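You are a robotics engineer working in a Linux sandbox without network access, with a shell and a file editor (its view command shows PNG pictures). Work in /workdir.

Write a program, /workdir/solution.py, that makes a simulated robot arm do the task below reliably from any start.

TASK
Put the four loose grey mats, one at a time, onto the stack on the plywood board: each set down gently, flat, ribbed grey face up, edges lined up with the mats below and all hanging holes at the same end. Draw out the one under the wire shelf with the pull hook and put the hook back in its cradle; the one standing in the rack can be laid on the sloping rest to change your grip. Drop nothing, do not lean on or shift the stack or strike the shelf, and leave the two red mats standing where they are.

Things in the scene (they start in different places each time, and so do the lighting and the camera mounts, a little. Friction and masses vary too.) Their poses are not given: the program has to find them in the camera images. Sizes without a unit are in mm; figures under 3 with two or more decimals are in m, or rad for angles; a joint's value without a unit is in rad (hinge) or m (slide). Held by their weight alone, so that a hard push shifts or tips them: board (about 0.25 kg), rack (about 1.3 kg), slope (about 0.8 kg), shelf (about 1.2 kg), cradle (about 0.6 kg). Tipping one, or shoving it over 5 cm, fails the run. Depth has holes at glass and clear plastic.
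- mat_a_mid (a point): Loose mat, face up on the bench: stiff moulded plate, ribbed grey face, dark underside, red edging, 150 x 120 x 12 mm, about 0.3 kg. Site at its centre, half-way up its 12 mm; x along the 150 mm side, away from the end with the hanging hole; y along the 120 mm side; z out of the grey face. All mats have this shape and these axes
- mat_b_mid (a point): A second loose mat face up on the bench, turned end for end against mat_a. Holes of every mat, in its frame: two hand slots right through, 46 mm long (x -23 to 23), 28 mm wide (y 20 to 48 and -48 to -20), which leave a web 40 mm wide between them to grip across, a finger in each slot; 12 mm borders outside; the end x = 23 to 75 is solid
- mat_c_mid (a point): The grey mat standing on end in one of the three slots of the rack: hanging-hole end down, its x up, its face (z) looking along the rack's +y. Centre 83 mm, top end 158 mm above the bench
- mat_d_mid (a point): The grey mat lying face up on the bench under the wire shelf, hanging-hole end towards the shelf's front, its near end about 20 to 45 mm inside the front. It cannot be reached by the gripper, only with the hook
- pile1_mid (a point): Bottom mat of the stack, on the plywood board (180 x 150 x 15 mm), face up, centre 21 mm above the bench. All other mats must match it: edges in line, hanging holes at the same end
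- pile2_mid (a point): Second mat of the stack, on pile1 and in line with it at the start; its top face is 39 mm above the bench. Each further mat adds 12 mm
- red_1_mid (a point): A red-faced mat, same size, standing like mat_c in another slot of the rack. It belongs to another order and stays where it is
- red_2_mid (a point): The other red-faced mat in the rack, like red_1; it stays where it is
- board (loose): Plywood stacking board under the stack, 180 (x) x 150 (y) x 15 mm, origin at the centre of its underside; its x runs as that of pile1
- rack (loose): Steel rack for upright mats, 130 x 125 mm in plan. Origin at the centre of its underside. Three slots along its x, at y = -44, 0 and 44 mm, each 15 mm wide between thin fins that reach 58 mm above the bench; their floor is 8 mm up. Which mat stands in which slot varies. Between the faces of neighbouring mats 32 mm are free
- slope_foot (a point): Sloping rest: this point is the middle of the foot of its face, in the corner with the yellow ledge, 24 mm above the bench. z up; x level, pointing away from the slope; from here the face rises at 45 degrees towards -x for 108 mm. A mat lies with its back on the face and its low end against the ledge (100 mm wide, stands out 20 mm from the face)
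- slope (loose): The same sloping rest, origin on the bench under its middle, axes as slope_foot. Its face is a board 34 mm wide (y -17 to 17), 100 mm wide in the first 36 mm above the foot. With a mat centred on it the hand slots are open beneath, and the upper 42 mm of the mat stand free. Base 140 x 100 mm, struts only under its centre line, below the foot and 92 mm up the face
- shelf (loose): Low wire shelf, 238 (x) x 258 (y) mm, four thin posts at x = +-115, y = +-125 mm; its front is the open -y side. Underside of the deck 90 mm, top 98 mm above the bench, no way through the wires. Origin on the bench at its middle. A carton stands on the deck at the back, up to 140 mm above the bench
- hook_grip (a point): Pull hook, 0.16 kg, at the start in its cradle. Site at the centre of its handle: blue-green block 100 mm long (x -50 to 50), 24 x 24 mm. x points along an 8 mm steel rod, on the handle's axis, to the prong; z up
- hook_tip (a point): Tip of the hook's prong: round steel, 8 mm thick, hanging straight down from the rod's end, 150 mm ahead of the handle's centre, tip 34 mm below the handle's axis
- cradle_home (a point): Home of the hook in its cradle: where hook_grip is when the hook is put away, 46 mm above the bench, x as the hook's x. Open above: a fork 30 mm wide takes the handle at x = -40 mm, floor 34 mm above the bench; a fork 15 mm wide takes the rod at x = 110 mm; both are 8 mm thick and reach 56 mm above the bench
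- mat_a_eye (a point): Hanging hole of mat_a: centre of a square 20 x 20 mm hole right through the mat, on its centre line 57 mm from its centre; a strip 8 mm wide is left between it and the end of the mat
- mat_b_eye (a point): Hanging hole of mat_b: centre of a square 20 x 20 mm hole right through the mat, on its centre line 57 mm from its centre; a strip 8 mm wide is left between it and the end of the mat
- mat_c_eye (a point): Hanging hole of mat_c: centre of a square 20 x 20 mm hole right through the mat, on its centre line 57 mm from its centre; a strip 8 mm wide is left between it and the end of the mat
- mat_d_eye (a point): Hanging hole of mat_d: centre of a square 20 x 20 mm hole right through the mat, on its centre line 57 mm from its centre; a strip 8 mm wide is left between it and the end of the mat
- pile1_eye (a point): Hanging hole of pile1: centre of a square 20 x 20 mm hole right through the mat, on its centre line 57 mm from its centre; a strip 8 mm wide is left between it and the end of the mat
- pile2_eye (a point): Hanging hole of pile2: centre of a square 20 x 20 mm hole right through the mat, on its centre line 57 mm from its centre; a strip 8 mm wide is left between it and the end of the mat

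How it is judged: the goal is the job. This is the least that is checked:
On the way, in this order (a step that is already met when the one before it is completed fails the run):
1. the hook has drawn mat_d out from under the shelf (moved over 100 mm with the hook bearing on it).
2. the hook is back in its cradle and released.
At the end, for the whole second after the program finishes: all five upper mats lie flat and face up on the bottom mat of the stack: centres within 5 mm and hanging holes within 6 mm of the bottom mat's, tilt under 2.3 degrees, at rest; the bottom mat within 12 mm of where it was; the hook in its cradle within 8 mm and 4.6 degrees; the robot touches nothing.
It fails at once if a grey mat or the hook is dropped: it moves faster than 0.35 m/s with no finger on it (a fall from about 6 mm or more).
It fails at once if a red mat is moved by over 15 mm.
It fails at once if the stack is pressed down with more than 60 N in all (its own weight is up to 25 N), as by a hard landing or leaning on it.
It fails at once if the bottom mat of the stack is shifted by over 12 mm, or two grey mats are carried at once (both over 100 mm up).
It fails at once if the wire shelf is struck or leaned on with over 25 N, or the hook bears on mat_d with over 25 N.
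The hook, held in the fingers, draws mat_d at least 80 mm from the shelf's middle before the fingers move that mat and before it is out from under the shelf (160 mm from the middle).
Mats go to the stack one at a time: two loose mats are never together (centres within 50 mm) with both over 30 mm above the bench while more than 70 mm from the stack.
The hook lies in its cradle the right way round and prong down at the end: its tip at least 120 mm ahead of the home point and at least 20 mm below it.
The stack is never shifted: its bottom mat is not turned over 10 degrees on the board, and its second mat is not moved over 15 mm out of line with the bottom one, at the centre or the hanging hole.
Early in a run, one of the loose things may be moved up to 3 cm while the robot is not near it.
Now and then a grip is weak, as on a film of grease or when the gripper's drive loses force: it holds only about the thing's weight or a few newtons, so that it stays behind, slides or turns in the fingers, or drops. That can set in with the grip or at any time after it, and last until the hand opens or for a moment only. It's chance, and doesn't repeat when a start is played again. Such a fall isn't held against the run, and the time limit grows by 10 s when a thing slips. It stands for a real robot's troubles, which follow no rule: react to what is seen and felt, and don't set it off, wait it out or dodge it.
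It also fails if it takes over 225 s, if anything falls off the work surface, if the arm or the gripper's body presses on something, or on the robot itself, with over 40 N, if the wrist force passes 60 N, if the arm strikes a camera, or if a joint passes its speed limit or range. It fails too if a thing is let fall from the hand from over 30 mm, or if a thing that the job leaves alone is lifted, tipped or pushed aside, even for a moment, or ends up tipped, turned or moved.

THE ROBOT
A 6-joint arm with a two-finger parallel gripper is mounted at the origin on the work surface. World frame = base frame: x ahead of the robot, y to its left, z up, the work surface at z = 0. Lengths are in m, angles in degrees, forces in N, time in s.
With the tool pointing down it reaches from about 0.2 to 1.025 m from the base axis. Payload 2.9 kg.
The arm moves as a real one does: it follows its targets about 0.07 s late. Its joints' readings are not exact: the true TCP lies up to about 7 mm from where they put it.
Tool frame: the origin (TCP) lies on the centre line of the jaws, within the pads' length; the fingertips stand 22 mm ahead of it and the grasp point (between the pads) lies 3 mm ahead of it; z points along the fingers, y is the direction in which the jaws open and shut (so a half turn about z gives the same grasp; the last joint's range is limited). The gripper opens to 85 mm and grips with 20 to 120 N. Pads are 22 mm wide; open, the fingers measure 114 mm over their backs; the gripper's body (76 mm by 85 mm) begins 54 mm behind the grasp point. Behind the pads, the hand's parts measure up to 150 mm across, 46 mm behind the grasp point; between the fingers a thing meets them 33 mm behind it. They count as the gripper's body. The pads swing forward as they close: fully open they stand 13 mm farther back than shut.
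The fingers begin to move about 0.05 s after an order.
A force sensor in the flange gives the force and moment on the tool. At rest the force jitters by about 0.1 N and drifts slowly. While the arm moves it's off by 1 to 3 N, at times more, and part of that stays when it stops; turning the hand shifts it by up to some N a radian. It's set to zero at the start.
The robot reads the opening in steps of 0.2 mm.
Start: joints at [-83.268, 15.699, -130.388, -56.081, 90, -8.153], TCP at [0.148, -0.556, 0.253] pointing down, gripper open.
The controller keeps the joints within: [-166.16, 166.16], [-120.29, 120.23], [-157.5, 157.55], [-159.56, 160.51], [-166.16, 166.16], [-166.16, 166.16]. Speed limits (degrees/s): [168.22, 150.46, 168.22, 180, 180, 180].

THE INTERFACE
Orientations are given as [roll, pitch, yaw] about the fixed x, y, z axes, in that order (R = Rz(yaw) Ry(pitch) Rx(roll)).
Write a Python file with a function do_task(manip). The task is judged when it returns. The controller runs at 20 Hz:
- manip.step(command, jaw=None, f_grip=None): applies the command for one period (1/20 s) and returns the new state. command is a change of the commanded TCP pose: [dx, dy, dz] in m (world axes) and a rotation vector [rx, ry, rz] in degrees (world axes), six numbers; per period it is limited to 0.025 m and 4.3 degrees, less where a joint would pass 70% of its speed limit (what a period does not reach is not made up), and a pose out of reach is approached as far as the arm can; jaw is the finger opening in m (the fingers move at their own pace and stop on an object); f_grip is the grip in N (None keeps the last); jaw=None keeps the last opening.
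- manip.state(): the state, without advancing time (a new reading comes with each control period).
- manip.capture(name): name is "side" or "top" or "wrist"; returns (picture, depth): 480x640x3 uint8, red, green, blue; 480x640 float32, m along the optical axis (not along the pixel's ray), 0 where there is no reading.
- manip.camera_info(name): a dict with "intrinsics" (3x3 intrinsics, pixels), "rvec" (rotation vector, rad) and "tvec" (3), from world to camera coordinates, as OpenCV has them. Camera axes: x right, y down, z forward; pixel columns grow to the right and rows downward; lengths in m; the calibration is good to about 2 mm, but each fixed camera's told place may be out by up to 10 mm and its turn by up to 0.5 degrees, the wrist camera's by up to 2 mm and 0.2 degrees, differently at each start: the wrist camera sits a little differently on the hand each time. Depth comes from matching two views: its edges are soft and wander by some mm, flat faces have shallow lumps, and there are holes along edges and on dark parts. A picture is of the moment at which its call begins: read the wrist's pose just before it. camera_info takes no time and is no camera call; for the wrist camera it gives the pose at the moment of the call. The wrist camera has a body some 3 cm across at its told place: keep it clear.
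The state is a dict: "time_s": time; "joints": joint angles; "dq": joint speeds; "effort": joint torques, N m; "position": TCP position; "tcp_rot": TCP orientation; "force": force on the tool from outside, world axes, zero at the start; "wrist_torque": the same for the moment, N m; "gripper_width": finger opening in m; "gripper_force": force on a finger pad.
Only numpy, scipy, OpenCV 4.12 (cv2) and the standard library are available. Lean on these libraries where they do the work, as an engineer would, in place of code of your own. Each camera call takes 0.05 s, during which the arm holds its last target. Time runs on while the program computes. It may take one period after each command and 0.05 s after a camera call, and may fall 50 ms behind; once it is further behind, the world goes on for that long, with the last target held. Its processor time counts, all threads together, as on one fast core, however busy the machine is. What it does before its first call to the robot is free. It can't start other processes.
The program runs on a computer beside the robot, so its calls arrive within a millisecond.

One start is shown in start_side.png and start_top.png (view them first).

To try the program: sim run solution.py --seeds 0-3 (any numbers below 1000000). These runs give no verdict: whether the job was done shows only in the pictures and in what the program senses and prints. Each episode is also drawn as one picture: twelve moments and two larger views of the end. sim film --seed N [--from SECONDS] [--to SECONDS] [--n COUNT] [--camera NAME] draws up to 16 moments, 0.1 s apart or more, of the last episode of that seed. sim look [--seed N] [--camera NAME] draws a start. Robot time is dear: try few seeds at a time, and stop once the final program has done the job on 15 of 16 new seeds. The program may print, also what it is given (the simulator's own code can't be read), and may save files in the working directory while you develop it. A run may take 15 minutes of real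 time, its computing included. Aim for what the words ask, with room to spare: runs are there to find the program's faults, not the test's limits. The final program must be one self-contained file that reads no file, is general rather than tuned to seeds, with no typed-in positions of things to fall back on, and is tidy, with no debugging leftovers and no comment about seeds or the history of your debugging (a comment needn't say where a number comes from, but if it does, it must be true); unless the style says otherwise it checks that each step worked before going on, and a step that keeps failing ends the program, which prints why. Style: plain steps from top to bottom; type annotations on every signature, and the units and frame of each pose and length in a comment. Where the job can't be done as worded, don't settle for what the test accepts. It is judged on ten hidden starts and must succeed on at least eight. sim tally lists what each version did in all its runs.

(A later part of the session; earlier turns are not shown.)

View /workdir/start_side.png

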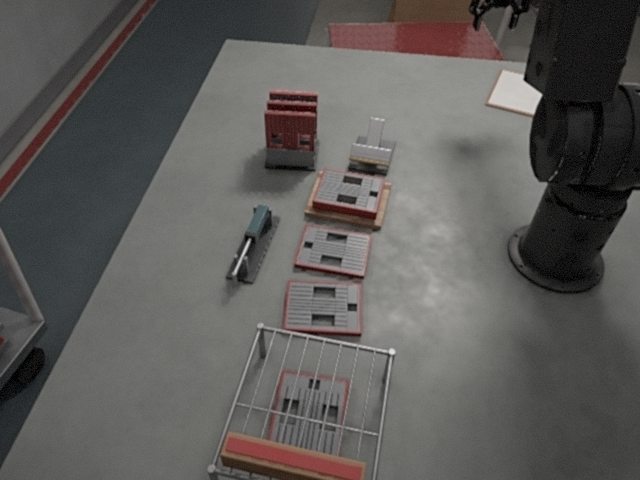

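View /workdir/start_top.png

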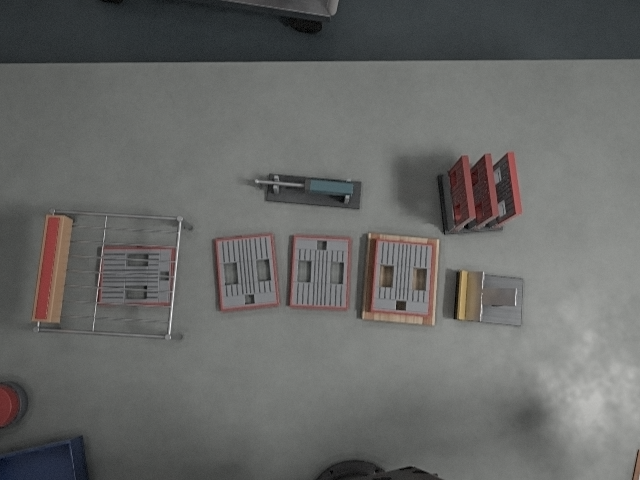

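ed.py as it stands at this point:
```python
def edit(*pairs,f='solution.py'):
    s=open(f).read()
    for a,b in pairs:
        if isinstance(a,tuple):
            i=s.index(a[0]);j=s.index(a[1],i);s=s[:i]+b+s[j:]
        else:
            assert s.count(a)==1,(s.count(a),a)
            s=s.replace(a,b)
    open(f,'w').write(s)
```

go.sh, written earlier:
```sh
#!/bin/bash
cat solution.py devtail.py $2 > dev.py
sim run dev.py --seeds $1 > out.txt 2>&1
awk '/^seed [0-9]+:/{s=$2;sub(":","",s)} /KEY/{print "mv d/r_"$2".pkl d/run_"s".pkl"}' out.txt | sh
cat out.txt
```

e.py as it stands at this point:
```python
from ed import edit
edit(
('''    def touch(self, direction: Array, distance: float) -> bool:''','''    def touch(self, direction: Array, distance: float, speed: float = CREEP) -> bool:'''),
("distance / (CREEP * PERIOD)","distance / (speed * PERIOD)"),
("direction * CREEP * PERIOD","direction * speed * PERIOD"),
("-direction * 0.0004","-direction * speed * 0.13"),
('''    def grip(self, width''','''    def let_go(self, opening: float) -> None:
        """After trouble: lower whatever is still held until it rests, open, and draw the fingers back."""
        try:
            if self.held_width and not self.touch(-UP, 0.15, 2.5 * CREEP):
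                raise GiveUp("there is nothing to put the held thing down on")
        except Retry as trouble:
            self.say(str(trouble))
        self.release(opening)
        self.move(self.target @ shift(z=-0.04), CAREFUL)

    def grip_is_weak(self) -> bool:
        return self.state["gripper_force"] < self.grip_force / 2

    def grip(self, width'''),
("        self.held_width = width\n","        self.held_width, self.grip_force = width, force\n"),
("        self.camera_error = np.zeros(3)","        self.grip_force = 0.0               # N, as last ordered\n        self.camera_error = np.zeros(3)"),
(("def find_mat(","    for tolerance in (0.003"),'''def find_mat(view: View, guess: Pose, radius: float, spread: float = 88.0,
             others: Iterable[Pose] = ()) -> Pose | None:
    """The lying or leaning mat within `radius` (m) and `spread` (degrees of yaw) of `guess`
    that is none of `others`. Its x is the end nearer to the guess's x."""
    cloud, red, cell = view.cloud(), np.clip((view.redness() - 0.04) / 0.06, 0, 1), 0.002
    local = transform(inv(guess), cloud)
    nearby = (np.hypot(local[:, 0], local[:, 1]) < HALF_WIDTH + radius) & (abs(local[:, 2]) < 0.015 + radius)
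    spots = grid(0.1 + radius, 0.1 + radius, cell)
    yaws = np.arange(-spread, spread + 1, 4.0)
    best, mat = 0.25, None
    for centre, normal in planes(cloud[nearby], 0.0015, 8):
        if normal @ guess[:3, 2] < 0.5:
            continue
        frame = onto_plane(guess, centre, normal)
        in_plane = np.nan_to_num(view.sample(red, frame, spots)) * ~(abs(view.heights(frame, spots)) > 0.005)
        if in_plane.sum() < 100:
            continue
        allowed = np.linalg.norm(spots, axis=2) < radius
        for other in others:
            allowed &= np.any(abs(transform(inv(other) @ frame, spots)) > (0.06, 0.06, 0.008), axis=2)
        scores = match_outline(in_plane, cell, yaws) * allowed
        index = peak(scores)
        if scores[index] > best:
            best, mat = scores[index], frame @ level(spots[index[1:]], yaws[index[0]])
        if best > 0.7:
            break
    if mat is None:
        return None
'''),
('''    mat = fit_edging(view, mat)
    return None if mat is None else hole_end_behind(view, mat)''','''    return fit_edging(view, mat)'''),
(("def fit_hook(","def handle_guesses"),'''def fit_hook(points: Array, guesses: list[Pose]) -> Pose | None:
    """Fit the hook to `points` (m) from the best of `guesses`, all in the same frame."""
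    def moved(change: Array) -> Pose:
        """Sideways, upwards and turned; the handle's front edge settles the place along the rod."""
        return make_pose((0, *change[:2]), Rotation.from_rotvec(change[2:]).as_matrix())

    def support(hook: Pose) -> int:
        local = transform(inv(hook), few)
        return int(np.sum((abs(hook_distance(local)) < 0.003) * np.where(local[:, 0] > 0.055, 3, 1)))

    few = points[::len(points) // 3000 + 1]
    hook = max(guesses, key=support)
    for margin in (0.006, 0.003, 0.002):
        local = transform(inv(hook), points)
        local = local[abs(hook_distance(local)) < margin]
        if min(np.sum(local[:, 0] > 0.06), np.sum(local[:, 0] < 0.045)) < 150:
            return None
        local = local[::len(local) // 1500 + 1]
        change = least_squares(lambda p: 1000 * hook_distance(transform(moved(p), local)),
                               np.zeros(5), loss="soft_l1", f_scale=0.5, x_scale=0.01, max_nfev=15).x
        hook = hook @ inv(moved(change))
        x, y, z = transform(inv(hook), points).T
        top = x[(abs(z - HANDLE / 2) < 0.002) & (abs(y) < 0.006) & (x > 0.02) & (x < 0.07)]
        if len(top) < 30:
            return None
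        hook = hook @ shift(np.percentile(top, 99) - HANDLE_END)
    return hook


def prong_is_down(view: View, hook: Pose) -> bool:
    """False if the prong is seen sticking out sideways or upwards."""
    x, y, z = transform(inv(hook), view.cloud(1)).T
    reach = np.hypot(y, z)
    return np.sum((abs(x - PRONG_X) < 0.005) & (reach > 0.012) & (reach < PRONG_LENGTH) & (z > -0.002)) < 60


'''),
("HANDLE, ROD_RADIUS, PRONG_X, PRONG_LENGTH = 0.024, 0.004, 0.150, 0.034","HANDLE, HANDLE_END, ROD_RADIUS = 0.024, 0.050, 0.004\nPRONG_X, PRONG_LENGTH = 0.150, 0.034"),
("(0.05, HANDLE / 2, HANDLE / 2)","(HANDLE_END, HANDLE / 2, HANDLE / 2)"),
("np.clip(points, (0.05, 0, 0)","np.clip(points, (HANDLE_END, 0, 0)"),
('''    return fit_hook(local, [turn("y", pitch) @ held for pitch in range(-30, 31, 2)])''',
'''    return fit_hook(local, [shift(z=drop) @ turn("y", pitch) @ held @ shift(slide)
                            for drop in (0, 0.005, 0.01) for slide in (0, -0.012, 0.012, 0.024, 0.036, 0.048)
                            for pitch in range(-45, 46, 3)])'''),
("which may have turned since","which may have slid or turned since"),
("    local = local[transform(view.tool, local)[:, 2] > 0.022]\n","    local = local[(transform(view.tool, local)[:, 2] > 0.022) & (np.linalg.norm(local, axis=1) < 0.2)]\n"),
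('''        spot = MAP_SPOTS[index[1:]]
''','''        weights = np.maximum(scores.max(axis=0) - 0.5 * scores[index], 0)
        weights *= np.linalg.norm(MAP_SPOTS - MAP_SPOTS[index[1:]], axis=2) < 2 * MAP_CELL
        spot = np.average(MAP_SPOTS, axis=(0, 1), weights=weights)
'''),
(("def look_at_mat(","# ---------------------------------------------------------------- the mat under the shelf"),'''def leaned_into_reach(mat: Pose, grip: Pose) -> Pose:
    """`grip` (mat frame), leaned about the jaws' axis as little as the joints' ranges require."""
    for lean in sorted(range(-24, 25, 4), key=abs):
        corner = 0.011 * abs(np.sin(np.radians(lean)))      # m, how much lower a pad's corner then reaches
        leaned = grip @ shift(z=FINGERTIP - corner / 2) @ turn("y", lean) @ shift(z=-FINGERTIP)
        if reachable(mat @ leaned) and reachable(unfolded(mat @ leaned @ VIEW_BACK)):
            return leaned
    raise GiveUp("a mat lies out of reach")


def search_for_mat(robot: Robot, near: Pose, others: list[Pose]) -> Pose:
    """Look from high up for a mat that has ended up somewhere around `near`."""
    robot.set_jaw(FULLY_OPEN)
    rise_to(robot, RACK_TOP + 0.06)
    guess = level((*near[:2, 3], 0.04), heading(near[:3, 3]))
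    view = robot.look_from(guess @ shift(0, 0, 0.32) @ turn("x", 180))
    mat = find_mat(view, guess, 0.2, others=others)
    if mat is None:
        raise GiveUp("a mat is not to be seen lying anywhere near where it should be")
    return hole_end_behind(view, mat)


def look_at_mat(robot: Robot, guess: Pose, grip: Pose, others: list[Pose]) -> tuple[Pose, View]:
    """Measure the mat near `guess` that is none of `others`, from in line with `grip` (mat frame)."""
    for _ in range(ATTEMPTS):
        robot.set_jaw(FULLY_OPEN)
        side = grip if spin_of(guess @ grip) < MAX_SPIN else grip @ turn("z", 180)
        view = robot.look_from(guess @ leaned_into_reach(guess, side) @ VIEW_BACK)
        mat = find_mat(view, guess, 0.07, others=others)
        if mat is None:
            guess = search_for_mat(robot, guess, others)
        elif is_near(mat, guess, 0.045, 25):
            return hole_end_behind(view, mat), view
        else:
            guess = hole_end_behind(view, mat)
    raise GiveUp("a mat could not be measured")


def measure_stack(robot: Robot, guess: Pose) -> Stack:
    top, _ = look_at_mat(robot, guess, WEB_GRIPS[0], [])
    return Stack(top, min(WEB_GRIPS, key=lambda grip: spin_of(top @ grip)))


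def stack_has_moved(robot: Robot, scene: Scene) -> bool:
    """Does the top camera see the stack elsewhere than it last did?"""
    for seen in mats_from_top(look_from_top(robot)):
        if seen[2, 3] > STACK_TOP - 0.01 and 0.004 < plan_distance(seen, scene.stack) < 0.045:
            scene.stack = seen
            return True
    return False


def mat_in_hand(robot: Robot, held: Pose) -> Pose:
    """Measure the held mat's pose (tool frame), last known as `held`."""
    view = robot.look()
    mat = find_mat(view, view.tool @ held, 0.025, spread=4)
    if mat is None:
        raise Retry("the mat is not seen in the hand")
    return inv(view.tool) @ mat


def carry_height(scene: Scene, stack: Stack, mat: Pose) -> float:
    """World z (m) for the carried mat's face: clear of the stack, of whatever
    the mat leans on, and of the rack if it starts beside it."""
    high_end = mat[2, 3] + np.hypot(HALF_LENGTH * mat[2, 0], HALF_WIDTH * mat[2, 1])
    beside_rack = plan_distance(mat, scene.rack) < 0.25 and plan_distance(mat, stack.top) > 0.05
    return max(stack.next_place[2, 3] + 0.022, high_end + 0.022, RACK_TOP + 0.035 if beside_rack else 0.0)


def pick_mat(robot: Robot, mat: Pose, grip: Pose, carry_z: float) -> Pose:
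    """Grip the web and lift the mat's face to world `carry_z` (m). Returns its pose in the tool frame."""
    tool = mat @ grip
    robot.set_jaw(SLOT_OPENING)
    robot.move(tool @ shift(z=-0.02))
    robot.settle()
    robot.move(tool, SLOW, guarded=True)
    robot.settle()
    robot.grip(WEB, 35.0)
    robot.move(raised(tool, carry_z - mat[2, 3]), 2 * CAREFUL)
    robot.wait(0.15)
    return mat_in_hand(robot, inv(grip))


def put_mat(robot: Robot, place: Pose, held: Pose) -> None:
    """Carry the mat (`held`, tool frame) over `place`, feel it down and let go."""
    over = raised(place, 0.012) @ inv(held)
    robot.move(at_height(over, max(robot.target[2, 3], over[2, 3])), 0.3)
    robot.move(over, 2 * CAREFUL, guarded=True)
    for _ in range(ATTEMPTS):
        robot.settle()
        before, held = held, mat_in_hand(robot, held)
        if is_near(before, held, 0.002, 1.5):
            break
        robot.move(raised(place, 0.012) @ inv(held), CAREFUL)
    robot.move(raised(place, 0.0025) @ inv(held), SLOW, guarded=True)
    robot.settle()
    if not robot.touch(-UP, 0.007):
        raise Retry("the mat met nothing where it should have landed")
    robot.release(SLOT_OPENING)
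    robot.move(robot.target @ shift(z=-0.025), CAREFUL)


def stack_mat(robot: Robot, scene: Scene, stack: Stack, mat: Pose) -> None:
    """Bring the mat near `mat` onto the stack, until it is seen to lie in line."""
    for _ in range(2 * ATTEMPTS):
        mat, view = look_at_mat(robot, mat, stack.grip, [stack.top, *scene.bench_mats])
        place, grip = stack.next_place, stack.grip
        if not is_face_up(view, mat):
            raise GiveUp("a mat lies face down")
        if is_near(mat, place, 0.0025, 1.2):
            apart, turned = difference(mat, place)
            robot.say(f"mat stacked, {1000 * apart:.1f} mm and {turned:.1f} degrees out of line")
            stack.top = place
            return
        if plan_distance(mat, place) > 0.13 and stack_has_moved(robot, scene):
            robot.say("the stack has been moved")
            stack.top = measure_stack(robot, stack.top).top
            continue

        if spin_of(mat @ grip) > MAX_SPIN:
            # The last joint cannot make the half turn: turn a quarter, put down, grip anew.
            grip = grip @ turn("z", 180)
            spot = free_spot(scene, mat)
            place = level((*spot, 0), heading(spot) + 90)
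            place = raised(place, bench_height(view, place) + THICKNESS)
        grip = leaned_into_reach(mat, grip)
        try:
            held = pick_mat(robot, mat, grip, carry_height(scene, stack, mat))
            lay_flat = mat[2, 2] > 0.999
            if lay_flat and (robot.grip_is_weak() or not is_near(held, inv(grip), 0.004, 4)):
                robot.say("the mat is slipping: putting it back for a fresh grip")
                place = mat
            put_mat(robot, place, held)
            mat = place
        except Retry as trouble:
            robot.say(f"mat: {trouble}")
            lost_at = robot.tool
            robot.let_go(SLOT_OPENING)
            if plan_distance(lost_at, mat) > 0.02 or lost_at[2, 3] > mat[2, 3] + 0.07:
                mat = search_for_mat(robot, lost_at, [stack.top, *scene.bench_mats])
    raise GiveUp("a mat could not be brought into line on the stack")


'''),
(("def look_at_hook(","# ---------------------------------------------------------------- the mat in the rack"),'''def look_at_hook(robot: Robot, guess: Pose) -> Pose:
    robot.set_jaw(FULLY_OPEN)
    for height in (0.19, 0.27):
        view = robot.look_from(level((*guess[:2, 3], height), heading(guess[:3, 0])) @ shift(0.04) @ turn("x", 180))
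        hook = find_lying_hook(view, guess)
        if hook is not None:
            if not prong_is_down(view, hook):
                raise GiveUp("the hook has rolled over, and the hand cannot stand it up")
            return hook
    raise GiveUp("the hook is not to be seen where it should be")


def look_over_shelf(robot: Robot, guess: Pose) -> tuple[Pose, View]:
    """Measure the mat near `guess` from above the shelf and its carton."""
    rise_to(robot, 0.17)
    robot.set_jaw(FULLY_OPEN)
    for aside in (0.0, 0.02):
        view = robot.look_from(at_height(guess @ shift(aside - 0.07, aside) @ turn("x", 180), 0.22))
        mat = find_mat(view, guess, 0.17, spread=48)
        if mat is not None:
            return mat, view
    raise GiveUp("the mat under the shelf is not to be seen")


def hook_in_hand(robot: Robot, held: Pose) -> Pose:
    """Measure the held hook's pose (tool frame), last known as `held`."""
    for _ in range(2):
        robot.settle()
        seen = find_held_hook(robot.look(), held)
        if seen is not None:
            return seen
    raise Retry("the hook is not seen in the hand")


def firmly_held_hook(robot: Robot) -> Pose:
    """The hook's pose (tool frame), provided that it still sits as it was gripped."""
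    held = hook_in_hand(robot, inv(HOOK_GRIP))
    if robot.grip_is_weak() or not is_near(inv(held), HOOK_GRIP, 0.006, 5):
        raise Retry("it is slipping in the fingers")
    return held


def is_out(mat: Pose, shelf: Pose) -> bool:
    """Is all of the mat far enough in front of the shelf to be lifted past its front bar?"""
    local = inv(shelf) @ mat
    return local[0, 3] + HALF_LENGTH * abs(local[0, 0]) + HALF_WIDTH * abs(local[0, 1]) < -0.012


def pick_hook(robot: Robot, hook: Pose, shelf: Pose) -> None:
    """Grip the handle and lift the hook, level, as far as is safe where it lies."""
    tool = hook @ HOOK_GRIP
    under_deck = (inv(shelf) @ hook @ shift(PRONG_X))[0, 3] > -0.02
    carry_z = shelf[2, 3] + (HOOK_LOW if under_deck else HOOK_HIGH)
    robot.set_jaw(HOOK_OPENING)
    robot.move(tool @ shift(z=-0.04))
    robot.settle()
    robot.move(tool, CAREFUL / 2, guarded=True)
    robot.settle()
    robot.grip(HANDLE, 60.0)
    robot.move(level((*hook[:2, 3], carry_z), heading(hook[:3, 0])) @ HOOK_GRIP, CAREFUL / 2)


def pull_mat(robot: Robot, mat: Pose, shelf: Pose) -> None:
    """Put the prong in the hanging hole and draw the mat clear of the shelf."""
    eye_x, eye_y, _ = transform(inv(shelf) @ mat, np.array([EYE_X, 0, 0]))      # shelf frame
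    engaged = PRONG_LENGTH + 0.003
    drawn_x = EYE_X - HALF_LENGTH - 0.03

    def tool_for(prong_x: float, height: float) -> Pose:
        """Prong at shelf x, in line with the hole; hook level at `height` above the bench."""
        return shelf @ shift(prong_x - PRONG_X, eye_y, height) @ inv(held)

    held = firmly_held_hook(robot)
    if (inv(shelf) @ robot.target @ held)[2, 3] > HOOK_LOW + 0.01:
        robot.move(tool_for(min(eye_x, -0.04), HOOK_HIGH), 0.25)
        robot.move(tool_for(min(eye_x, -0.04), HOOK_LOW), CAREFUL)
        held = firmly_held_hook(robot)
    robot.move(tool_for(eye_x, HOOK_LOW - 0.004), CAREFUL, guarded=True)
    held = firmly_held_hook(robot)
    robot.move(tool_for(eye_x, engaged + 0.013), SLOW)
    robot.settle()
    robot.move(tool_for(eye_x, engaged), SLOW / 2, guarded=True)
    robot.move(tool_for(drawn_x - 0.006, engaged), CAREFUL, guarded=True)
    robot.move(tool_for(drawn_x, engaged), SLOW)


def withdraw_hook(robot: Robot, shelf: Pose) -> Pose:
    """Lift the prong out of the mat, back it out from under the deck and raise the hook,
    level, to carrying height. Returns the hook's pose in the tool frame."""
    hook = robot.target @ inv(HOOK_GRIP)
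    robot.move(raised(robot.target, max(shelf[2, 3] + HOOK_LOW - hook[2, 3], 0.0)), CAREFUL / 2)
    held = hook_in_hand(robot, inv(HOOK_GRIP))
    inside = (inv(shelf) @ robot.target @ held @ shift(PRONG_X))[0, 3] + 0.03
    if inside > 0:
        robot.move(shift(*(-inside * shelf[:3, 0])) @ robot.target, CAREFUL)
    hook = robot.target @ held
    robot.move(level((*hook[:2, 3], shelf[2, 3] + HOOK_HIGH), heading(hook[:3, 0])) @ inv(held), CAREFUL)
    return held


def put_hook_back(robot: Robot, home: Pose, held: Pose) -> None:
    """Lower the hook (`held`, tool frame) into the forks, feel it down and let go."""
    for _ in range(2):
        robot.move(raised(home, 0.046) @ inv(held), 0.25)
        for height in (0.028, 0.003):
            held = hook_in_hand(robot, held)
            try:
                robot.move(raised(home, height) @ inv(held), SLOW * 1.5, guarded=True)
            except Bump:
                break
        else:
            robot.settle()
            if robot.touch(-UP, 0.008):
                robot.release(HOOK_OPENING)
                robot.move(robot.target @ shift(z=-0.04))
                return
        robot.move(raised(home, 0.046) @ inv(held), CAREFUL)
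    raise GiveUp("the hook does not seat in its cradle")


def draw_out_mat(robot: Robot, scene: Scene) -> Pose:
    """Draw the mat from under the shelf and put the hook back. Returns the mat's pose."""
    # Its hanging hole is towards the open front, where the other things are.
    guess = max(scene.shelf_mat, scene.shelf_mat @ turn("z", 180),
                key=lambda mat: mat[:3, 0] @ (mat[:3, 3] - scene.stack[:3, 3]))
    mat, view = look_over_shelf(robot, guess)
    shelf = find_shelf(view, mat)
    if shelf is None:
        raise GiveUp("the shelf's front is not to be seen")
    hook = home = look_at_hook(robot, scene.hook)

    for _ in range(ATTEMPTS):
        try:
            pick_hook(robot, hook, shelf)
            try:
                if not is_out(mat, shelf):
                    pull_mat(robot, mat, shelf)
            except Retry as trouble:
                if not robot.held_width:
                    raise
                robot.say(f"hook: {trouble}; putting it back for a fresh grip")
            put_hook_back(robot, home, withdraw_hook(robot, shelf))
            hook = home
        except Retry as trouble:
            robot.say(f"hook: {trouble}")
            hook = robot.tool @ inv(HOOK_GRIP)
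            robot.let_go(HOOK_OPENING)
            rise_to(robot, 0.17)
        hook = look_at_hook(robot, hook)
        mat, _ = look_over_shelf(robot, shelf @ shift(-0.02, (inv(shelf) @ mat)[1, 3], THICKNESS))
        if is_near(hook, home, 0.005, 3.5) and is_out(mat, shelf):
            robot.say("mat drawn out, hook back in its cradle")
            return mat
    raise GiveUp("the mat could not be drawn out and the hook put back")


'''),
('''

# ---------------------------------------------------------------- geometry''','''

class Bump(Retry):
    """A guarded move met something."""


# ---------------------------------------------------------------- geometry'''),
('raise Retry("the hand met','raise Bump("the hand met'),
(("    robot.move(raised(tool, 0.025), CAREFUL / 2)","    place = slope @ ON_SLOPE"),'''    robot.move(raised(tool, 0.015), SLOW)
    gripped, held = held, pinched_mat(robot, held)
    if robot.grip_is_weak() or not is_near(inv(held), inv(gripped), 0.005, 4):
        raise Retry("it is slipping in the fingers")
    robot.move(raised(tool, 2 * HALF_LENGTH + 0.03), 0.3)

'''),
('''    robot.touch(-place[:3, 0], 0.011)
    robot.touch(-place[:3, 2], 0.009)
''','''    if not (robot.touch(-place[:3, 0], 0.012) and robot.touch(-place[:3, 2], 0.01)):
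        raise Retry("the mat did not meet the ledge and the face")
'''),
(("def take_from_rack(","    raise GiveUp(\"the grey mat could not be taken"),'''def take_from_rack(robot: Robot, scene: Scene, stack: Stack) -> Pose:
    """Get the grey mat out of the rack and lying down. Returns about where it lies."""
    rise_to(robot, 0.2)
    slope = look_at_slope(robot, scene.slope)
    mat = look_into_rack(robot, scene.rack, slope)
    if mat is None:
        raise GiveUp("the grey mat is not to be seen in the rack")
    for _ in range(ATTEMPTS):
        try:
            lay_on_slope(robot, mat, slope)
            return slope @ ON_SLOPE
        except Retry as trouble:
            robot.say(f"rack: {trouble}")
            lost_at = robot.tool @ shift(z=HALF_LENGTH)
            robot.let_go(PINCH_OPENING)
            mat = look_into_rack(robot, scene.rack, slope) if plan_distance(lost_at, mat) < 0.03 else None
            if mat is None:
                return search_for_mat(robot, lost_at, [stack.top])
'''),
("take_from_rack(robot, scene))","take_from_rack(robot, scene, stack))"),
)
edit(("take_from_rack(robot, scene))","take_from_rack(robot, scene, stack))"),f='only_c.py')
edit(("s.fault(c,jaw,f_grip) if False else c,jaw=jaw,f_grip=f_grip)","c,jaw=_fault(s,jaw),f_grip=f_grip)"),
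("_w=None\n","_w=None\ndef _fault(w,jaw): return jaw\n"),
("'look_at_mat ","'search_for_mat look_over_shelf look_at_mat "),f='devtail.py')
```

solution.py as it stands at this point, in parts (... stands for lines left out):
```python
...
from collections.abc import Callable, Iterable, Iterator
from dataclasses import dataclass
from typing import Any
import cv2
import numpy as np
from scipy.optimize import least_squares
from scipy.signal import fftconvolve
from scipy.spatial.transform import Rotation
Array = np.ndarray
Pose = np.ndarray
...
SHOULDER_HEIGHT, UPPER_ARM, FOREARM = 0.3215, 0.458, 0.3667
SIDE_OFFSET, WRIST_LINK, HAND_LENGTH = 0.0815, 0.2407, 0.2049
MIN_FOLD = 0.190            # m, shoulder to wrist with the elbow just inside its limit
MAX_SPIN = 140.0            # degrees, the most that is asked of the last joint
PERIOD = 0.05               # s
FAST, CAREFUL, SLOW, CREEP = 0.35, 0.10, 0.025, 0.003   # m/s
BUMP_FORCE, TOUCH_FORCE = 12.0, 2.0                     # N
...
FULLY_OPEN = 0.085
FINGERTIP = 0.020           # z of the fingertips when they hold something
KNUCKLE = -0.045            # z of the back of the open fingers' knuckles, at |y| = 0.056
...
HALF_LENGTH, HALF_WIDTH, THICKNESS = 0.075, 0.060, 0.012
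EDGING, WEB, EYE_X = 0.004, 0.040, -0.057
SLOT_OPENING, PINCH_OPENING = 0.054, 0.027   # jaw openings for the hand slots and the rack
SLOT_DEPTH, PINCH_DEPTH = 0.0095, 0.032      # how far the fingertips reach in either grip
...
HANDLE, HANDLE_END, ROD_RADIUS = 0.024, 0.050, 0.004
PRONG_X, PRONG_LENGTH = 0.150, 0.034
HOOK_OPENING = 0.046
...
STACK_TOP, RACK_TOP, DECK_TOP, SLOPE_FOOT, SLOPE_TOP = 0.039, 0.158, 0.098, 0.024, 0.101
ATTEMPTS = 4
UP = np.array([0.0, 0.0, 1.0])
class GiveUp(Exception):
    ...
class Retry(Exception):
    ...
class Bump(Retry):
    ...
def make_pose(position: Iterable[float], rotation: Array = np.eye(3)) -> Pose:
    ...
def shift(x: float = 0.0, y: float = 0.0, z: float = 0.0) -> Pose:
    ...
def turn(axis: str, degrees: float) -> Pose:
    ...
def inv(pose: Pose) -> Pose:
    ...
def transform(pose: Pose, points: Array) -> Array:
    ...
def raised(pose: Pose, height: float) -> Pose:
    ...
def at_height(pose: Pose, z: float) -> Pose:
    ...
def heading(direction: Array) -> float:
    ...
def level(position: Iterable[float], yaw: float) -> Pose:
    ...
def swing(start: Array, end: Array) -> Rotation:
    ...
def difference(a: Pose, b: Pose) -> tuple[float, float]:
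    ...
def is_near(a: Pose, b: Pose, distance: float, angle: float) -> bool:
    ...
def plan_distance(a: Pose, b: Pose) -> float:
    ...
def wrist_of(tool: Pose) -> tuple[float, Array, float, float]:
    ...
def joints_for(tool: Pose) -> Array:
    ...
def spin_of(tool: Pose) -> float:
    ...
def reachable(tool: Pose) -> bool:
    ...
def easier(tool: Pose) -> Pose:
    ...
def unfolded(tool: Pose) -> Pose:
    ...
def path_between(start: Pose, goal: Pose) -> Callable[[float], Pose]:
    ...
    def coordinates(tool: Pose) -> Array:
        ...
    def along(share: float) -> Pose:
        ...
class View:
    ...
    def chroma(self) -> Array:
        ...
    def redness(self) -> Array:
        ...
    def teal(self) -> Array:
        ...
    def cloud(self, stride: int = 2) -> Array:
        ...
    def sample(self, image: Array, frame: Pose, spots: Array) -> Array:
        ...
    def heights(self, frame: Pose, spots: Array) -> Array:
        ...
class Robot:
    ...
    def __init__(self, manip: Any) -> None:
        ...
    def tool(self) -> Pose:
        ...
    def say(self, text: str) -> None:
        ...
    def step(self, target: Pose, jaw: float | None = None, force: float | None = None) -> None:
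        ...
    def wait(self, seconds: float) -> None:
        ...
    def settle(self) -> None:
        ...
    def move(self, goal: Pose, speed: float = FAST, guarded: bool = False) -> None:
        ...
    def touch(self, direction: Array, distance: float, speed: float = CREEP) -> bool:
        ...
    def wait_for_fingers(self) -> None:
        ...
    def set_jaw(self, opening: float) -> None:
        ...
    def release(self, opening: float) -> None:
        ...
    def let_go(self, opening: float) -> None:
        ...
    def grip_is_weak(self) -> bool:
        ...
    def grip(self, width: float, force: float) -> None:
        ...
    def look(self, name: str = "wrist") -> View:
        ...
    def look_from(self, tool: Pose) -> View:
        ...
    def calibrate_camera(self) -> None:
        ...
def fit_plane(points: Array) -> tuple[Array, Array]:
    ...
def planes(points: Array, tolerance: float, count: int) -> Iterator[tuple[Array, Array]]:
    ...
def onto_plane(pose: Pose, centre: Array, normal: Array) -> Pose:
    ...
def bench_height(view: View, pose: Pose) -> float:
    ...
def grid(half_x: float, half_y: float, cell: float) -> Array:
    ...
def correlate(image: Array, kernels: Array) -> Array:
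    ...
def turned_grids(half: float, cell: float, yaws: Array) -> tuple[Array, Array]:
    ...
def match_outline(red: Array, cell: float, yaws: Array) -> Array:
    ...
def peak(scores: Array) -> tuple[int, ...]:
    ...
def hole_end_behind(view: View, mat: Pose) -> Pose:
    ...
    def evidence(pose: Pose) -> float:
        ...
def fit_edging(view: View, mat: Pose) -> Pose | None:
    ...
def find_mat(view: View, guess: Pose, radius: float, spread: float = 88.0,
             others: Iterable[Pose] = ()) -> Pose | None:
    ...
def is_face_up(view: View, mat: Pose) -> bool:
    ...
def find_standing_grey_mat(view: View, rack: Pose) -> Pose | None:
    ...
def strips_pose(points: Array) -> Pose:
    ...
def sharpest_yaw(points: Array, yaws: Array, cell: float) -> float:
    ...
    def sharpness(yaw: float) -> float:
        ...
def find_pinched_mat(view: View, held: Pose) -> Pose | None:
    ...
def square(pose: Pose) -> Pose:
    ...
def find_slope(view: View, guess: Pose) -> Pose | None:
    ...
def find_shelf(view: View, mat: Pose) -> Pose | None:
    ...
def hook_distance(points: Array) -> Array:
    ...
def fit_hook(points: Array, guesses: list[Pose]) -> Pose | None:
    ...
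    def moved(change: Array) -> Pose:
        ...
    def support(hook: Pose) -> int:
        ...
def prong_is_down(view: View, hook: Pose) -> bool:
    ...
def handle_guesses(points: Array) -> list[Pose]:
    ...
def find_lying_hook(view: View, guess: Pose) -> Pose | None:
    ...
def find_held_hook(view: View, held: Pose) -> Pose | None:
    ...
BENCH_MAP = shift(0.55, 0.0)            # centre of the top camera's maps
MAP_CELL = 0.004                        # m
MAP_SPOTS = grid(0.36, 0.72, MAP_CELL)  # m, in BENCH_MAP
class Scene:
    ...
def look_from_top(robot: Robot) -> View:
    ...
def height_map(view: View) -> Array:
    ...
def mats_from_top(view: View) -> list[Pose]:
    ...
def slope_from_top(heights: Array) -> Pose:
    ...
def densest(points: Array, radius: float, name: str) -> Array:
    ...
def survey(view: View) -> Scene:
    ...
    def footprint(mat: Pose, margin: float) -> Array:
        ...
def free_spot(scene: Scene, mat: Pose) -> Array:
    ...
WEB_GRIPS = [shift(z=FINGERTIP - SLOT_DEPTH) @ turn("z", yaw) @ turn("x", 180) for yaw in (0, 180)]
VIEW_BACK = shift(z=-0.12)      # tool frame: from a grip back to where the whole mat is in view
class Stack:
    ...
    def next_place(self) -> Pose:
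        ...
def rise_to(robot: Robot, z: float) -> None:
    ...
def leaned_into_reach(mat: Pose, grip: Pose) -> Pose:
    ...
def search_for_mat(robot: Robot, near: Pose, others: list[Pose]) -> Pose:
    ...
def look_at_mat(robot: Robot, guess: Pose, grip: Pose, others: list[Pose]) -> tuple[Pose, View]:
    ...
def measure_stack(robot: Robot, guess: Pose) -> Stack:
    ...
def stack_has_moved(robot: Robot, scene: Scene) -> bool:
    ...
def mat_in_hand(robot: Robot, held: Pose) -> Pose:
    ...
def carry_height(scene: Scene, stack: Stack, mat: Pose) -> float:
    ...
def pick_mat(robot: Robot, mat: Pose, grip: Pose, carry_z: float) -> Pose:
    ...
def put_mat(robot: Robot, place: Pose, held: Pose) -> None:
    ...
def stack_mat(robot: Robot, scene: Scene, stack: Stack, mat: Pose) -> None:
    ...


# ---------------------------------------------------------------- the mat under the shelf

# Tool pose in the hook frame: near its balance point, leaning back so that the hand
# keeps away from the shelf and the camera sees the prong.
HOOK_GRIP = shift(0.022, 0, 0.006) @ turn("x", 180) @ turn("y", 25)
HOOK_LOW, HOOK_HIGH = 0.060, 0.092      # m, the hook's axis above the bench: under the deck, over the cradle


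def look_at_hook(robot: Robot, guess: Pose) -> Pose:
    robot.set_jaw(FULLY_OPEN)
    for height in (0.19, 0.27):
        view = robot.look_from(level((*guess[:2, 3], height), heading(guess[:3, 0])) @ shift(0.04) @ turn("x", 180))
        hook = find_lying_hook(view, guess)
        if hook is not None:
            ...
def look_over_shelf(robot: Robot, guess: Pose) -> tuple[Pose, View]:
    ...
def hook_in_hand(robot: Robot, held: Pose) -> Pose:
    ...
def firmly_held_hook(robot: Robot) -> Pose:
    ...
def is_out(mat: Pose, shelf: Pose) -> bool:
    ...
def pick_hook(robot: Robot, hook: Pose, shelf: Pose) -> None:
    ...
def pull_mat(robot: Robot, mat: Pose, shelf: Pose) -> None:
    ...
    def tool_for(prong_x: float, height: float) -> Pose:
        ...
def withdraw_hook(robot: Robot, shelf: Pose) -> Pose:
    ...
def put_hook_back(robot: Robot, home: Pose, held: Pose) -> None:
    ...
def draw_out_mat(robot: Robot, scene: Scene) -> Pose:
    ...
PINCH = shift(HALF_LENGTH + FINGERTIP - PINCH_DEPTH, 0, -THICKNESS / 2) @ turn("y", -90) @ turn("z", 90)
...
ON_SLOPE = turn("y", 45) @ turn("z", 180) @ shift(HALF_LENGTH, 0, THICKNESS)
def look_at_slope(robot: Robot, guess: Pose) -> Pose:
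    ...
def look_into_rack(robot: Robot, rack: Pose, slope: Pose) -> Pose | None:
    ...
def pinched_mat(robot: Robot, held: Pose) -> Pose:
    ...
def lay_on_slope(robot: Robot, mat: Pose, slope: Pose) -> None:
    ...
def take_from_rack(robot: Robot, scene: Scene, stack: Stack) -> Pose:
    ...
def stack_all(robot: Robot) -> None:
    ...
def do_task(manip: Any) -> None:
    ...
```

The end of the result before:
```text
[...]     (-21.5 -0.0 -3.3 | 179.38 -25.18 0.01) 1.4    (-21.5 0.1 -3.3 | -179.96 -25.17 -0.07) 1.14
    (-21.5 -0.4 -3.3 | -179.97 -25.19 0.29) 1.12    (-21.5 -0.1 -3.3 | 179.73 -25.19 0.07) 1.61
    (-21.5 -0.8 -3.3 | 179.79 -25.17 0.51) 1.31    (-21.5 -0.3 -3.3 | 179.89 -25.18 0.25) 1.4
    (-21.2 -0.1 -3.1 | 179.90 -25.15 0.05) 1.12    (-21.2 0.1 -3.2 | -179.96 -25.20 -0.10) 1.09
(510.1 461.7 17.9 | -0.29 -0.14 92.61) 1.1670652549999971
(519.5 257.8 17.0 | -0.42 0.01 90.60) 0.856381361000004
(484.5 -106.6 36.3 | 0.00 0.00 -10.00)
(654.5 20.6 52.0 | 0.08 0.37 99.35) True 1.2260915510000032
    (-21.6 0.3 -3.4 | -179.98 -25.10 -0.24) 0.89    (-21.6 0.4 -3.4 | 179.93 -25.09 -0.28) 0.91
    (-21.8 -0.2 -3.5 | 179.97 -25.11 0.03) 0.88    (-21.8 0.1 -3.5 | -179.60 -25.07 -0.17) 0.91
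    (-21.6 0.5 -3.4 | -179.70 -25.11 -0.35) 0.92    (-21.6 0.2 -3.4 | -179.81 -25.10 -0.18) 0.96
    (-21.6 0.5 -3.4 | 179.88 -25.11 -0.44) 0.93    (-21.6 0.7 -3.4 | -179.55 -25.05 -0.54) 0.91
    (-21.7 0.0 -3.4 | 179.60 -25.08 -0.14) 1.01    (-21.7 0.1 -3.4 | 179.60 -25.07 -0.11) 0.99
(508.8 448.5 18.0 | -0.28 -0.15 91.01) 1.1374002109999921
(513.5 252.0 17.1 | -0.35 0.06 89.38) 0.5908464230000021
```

```bash
cd /workdir; cat > e.py <<'E'
from ed import edit
edit(("// 3000 + 1","// 1000 + 1"),
(("def look_over_shelf","def hook_in_hand"),'''def look_over_shelf(robot: Robot, guesses: list[Pose]) -> tuple[Pose, View]:
    """Measure the mat near one of `guesses` from above the shelf and its carton."""
    rise_to(robot, 0.17)
    robot.set_jaw(FULLY_OPEN)
    for guess in guesses:
        view = robot.look_from(at_height(guess @ shift(-0.06) @ turn("x", 180), 0.22))
        mat = find_mat(view, guess, 0.1, spread=48)
        if mat is not None:
            return mat, view
    raise GiveUp("the mat under the shelf is not to be seen")


'''),
("look_over_shelf(robot, guess)","look_over_shelf(robot, [guess, guess @ shift(0.03, 0.015)])"),
("        mat, _ = look_over_shelf(robot, shelf @ shift(-0.02, (inv(shelf) @ mat)[1, 3], THICKNESS))",
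"""        drawn = shelf @ shift(DRAWN_X, (inv(shelf) @ mat)[1, 3], THICKNESS)
        mat, _ = look_over_shelf(robot, [drawn, drawn @ shift(0.1), mat])"""),
("drawn_x = EYE_X - HALF_LENGTH - 0.03","drawn_x = DRAWN_X + EYE_X"),
("over the cradle\n","over the cradle\nDRAWN_X = -HALF_LENGTH - 0.03           # m, shelf frame: the mat's centre once it is drawn out\n"),
)
E
python3 e.py; cat > faults.py <<'E'

_ctx=[None,0];_S={};_open=[0]
def _cw(name):
    f=globals()[name]
    def w(*a,**k):
        _ctx[:]=[name,_w.m.state()['time_s']]
        try: return f(*a,**k)
        finally: _ctx[0]=None
    globals()[name]=w
for _n in ('put_mat','pull_mat','lay_on_slope','put_hook_back'): _cw(_n)
_ms=measure_stack
def measure_stack(*a):
    r=_ms(*a);_S['stack']=r.top;return r
def _ds(s): return np.linalg.norm(s['position'][:2]-_S['stack'][:2,3])
def _fault(w,jaw):
    s=w.m.state()
    if _open[0]:
        _open[0]-=1
        if jaw is not None: _open[0]=0;return jaw
        return 0.0 if _open[0]==0 else None
    if FAULTS and _ctx[0]==FAULTS[0][0] and s['gripper_force']>5 and FAULTS[0][1](s,s['time_s']-_ctx[1]):
        print('   INJECT',FAULTS.pop(0)[0],s['time_s'],s['position'].round(3));_open[0]=4;return s['gripper_width']+.008
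    return jaw
E
cat faults.py > f1.py; cat >> f1.py <<'E'
FAULTS=[('put_mat',lambda s,t:_ds(s)<.095),('pull_mat',lambda s,t:s['position'][2]<.052 and s['position'][1]<.2),('lay_on_slope',lambda s,t:s['position'][0]<.47)]
E
cat faults.py > f2.py; cat >> f2.py <<'E'
FAULTS=[('put_mat',lambda s,t:_ds(s)<.04),('pull_mat',lambda s,t:s['position'][0]<.58),('lay_on_slope',lambda s,t:s['position'][2]>.19)]
E
sed -i 's/dev.py/dev$3.py/g; s/out.txt/out$3.txt/g' go.sh
(./go.sh 6-7 f1.py A >/dev/null & ./go.sh 8-9 f2.py B > /dev/null; wait); cat outA.txt outB.txt | grep -v "in_hand\|find_held\|touch True"
```

```text
seed 6: ran (147.84 s, 4.54 s of it while the program computed)
  peaks (forces smoothed over 0.04 s; joint_speed as a share of its limit): {'wrist_N': 12.26, 'joint_speed': 0.41}
  printed:
    KEY 42881
       4.4 #2 look_at_mat (470.6 -111.2 42.9 | -0.21 -0.39 -1.90) 0.85s
       6.4 #3 look_at_mat (475.1 206.3 16.2 | 0.06 -0.44 11.23) 0.44s
       INJECT put_mat 11.7167 [ 0.47  -0.019  0.087]
      12.1 s  mat: it slipped out of the fingers
       15.7 #6 search_for_mat (465.1 -64.4 54.8 | -0.29 -0.42 0.24) 1.82s
       17.3 #7 look_at_mat (465.5 -64.3 54.9 | -0.16 -0.43 0.26) 0.31s
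       26.4 #10 look_at_mat (470.4 -111.4 55.0 | -0.17 -0.37 -1.88) 0.53s
      26.3 s  mat stacked, 0.2 mm and 0.1 degrees out of line
       27.9 #11 look_at_mat (446.8 60.9 15.5 | -0.01 0.29 173.47) 0.49s
       41.9 #15 look_at_mat (449.3 140.9 15.7 | -0.29 0.19 107.22) 0.51s
       53.0 #19 look_at_mat (470.5 -111.7 67.0 | -0.17 -0.38 -1.93) 0.58s
      52.8 s  mat stacked, 0.6 mm and 0.0 degrees out of line
       55.9 #20 look_over_shelf (505.1 458.8 17.2 | -0.44 -0.08 97.32) 0.64s
       55.9 #20 find_shelf (532.7 352.4 5.2 | 0.00 0.00 93.82) 0.05s
       58.0 #21 find_lying_hook (649.9 21.5 51.5 | 0.30 0.15 88.81) 0.14s
       INJECT pull_mat 71.6333 [0.526 0.198 0.049]
      73.3 s  hook: the hand met something on its way; putting it back for a fresh grip
      75.8 s  hook: the hook is not seen in the hand
       81.9 #27 find_lying_hook (533.3 72.9 21.8 | -0.55 -6.13 93.07) 0.18s
       83.2 #28 look_over_shelf (519.4 284.0 16.2 | -0.42 0.03 92.50) 0.46s
       106.0 #35 find_lying_hook (649.9 22.2 51.5 | -0.66 0.26 88.73) 0.16s
       107.4 #36 look_over_shelf (522.1 247.2 16.4 | -0.41 0.04 94.16) 0.45s
     107.3 s  mat drawn out, hook back in its cradle
       108.6 #37 look_at_mat (522.2 247.5 16.7 | -0.41 -0.01 94.14) 0.52s
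       119.5 #41 look_at_mat (469.8 -111.3 79.1 | -0.21 -0.40 -1.90) 0.70s
     119.3 s  mat stacked, 0.6 mm and 0.0 degrees out of line
       120.9 #42 find_slope (435.5 -255.1 27.9 | 0.00 0.00 87.32) 0.10s
       122.8 #43 find_standing_grey_mat (633.7 -255.2 88.9 | -94.00 -90.00 0.00) 0.05s
       127.8 #44 find_pinched_mat (-0.5 -6.0 63.0 | -90.00 89.73 -180.00) 0.10s
       INJECT lay_on_slope 129.8083 [ 0.469 -0.331  0.335]
     130.2 s  rack: it slipped out of the fingers
       133.2 #45 search_for_mat (297.6 -354.5 15.8 | 0.07 -0.41 -59.40) 1.31s
       135.3 #46 look_at_mat (297.6 -354.9 15.6 | -0.00 -0.44 -59.71) 0.82s
       146.4 #50 look_at_mat (470.0 -111.4 91.1 | -0.17 -0.39 -1.97) 0.42s
     146.2 s  mat stacked, 0.5 mm and 0.1 degrees out of line
     146.2 s  all four mats are on the stack
seed 7: ran (148.79 s, 4.74 s of it while the program computed)
  peaks (forces smoothed over 0.04 s; joint_speed as a share of its limit): {'wrist_N': 12.44, 'joint_speed': 0.44}
  printed:
    KEY 42906
       4.2 #2 look_at_mat (474.6 -97.6 42.6 | -0.27 -0.36 -4.36) 0.28s
       5.7 #3 look_at_mat (461.6 56.1 15.2 | -0.13 -0.37 -0.91) 0.53s
       INJECT put_mat 10.425 [ 0.463 -0.007  0.086]
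      10.8 s  mat: it slipped out of the fingers
       14.3 #6 search_for_mat (460.7 -50.3 53.8 | -0.20 -0.31 -4.64) 1.82s
       16.0 #7 look_at_mat (461.5 -50.0 54.4 | -0.18 -0.36 -4.63) 0.43s
       25.2 #10 look_at_mat (474.3 -98.0 54.6 | -0.24 -0.31 -4.40) 0.62s
      25.0 s  mat stacked, 0.5 mm and 0.1 degrees out of line
       27.1 #11 look_at_mat (496.2 221.5 15.9 | 0.06 0.26 -173.05) 0.50s
       41.4 #15 look_at_mat (489.9 176.8 15.8 | -0.40 0.25 109.68) 0.78s
       53.0 #19 look_at_mat (474.3 -98.2 66.6 | -0.25 -0.33 -4.46) 0.50s
      52.8 s  mat stacked, 0.8 mm and 0.1 degrees out of line
       55.8 #20 look_over_shelf (470.0 458.8 16.4 | -0.38 -0.16 89.50) 0.40s
       55.8 #20 find_shelf (456.6 359.2 4.4 | 0.00 0.00 88.00) 0.05s
       58.0 #21 find_lying_hook (678.0 9.7 51.3 | -0.12 0.33 90.62) 0.17s
       INJECT pull_mat 72.0 [0.463 0.197 0.049]
      76.4 s  hook: the hook is not seen in the hand
       82.6 #27 find_lying_hook (458.4 65.4 20.7 | -1.91 -6.17 88.58) 0.16s
       83.8 #28 look_over_shelf (463.9 275.4 15.2 | -0.52 0.03 86.77) 0.38s
       106.5 #35 find_lying_hook (678.6 10.1 51.4 | -0.47 0.38 90.62) 0.15s
       108.2 #36 look_over_shelf (464.1 253.8 15.3 | -0.50 0.02 87.90) 0.55s
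     108.0 s  mat drawn out, hook back in its cradle
       109.5 #37 look_at_mat (464.1 254.0 15.9 | -0.48 0.01 87.91) 0.51s
       120.2 #41 look_at_mat (474.4 -97.9 78.7 | -0.23 -0.35 -4.44) 0.61s
     120.0 s  mat stacked, 0.5 mm and 0.1 degrees out of line
       121.6 #42 find_slope (426.3 -247.9 27.4 | 0.00 0.00 88.41) 0.09s
       123.4 #43 find_standing_grey_mat (644.5 -270.2 88.8 | -88.20 -90.00 0.00) 0.06s
       128.5 #44 find_pinched_mat (-0.9 -6.0 62.8 | -90.00 89.74 180.00) 0.06s
       INJECT lay_on_slope 130.5083 [ 0.464 -0.328  0.332]
     130.9 s  rack: it slipped out of the fingers
       133.9 #45 search_for_mat (282.0 -310.3 14.8 | 0.13 -0.53 -67.33) 1.14s
       136.2 #46 look_at_mat (282.5 -310.2 15.0 | -0.04 -0.46 -67.33) 0.63s
       147.3 #50 look_at_mat (473.5 -98.4 90.7 | -0.24 -0.42 -4.48) 0.57s
     147.1 s  mat stacked, 1.4 mm and 0.1 degrees out of line
     147.1 s  all four mats are on the stack
seed 6 drawn, picture: /workdir/pics/film_41_6.png
seed 7 drawn, picture: /workdir/pics/film_41_7.png
2 run
seed 8: ran (152.59 s, 3.64 s of it while the program computed)
  peaks (forces smoothed over 0.04 s; joint_speed as a share of its limit): {'wrist_N': 12.3, 'joint_speed': 0.41}
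  printed:
    KEY 42866
       4.1 #2 look_at_mat (459.6 -95.4 42.8 | -0.40 -0.38 5.07) 0.47s
       6.0 #3 look_at_mat (508.3 216.7 16.4 | -0.04 -0.46 -6.92) 0.61s
       INJECT put_mat 11.675 [ 0.464 -0.06   0.088]
      12.0 s  mat: it slipped out of the fingers
       15.8 #6 search_for_mat (458.7 -80.8 54.8 | -0.32 -0.44 4.35) 2.03s
       17.4 #7 look_at_mat (459.2 -80.1 54.8 | -0.37 -0.38 4.26) 0.35s
       26.4 #10 look_at_mat (459.3 -96.5 54.9 | -0.36 -0.35 5.06) 0.44s
      26.2 s  mat stacked, 1.1 mm and 0.0 degrees out of line
       27.9 #11 look_at_mat (457.7 55.7 15.6 | 0.24 0.30 -177.91) 0.64s
       42.2 #15 look_at_mat (450.2 144.7 15.8 | -0.45 0.18 107.78) 0.52s
       53.6 #19 look_at_mat (459.4 -96.5 66.9 | -0.37 -0.35 4.98) 0.41s
      53.4 s  mat stacked, 1.2 mm and 0.1 degrees out of line
       56.3 #20 look_over_shelf (510.9 469.5 17.4 | -0.47 -0.18 93.17) 0.35s
       56.3 #20 find_shelf (515.4 357.5 5.4 | 0.00 0.00 94.17) 0.06s
       58.2 #21 find_lying_hook (667.7 62.1 51.6 | -0.90 0.23 88.93) 0.18s
       INJECT pull_mat 64.0917 [0.572 0.155 0.103]
      64.4 s  hook: it slipped out of the fingers
       66.8 #23 find_lying_hook (523.5 160.6 22.1 | -0.59 -6.12 101.55) 0.14s
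       70.1 #26 look_over_shelf (510.9 469.5 17.4 | -0.52 -0.17 93.20) 0.78s
       96.0 #33 find_lying_hook (668.1 62.5 51.6 | -0.88 0.18 89.00) 0.22s
       97.4 #34 look_over_shelf (525.1 254.6 16.4 | -0.57 -0.00 92.21) 0.34s
      97.3 s  mat drawn out, hook back in its cradle
       98.7 #35 look_at_mat (524.9 254.9 16.8 | -0.53 -0.07 92.22) 0.70s
       109.5 #39 look_at_mat (459.5 -96.0 79.0 | -0.41 -0.40 5.07) 0.62s
     109.3 s  mat stacked, 0.8 mm and 0.0 degrees out of line
       111.0 #40 find_slope (429.1 -277.9 28.0 | 0.00 0.00 89.87) 0.08s
       112.9 #41 find_standing_grey_mat (638.3 -201.7 89.3 | -91.90 -90.00 0.00) 0.11s
       117.8 #42 find_pinched_mat (-0.4 -6.0 63.6 | -90.00 89.77 -180.00) 0.07s
       INJECT lay_on_slope 118.1333 [ 0.637 -0.207  0.197]
     118.5 s  rack: it slipped out of the fingers
       120.6 #43 find_standing_grey_mat (645.2 -200.5 89.3 | -91.70 -90.00 0.00) 0.06s
       125.3 #44 find_pinched_mat (-0.5 -6.0 63.5 | -90.00 89.85 -180.00) 0.07s
       129.3 #45 find_pinched_mat (-0.4 -6.0 63.5 | -90.00 89.78 -180.00) 0.04s
       138.7 #46 look_at_mat (429.5 -319.3 90.1 | 0.58 -45.27 -90.63) 0.61s
       151.2 #50 look_at_mat (459.4 -95.8 91.0 | -0.35 -0.36 5.23) 0.28s
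     151.1 s  mat stacked, 0.7 mm and 0.2 degrees out of line
     151.1 s  all four mats are on the stack
seed 9: ran (155.03 s, 4.18 s of it while the program computed)
  peaks (forces smoothed over 0.04 s; joint_speed as a share of its limit): {'wrist_N': 13.25, 'joint_speed': 0.41}
  printed:
    KEY 42882
       4.4 #2 look_at_mat (487.7 -112.6 43.5 | -0.33 -0.54 5.00) 0.64s
       5.9 #3 look_at_mat (460.0 74.3 16.0 | -0.20 -0.59 7.79) 0.66s
       INJECT put_mat 10.875 [ 0.476 -0.078  0.082]
      11.2 s  mat: it slipped out of the fingers
       14.8 #6 search_for_mat (480.3 -106.6 55.7 | -0.33 -0.47 6.33) 1.75s
       16.4 #7 look_at_mat (480.3 -105.7 55.4 | -0.34 -0.51 6.34) 0.68s
       25.3 #10 look_at_mat (487.9 -113.2 55.5 | -0.31 -0.54 5.00) 0.43s
      25.1 s  mat stacked, 0.8 mm and 0.0 degrees out of line
       27.4 #11 look_at_mat (502.7 215.4 16.8 | 0.07 0.49 -175.17) 0.77s
       41.6 #15 look_at_mat (497.2 181.5 16.6 | -0.43 0.00 109.89) 0.70s
       53.4 #19 look_at_mat (488.0 -113.4 67.5 | -0.35 -0.50 5.02) 0.61s
      53.1 s  mat stacked, 1.1 mm and 0.0 degrees out of line
       56.2 #20 look_over_shelf (521.7 455.0 18.1 | -0.50 -0.32 92.92) 0.38s
       56.2 #20 find_shelf (500.9 347.4 6.1 | 0.00 0.00 88.92) 0.05s
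       58.2 #21 find_lying_hook (677.9 28.6 52.0 | -1.38 0.13 92.26) 0.16s
       INJECT pull_mat 64.1417 [0.577 0.133 0.109]
      64.5 s  hook: it slipped out of the fingers
       66.9 #23 find_lying_hook (545.7 142.4 22.4 | 0.52 -6.44 90.90) 0.14s
       70.1 #26 look_over_shelf (521.7 455.0 18.1 | -0.49 -0.29 93.04) 0.64s
       97.6 #33 find_lying_hook (678.7 29.1 52.0 | -0.98 0.06 92.47) 0.16s
       99.1 #34 look_over_shelf (521.8 243.7 17.1 | -0.47 -0.20 90.11) 0.27s
      99.0 s  mat drawn out, hook back in its cradle
       100.4 #35 look_at_mat (521.7 244.0 17.1 | -0.52 -0.20 90.12) 0.62s
       111.9 #39 look_at_mat (487.9 -113.4 79.6 | -0.37 -0.51 5.01) 0.56s
     111.7 s  mat stacked, 1.2 mm and 0.0 degrees out of line
       113.3 #40 find_slope (448.4 -272.9 28.6 | 0.00 0.00 85.10) 0.08s
       115.1 #41 find_standing_grey_mat (644.2 -310.8 89.7 | -83.00 -90.00 0.00) 0.09s
       120.3 #42 find_pinched_mat (-0.7 -6.0 63.5 | -90.00 89.65 -180.00) 0.08s
       INJECT lay_on_slope 120.6667 [ 0.644 -0.316  0.198]
     121.0 s  rack: it slipped out of the fingers
       123.4 #43 find_standing_grey_mat (680.8 -305.3 89.8 | -83.00 -90.00 0.00) 0.13s
       128.0 #44 find_pinched_mat (-0.6 -6.0 63.5 | -90.00 89.44 -180.00) 0.04s
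       132.1 #45 find_pinched_mat (-1.2 -6.0 63.2 | -90.00 89.89 -180.00) 0.04s
       141.7 #46 look_at_mat (444.9 -312.7 91.1 | 0.54 -45.37 -95.30) 0.88s
       153.7 #50 look_at_mat (487.0 -112.6 91.6 | -0.31 -0.50 5.11) 0.40s
     153.6 s  mat stacked, 0.4 mm and 0.1 degrees out of line
     153.6 s  all four mats are on the stack
seed 8 drawn, picture: /workdir/pics/film_40_8.png
seed 9 drawn, picture: /workdir/pics/film_40_9.png
2 run
```

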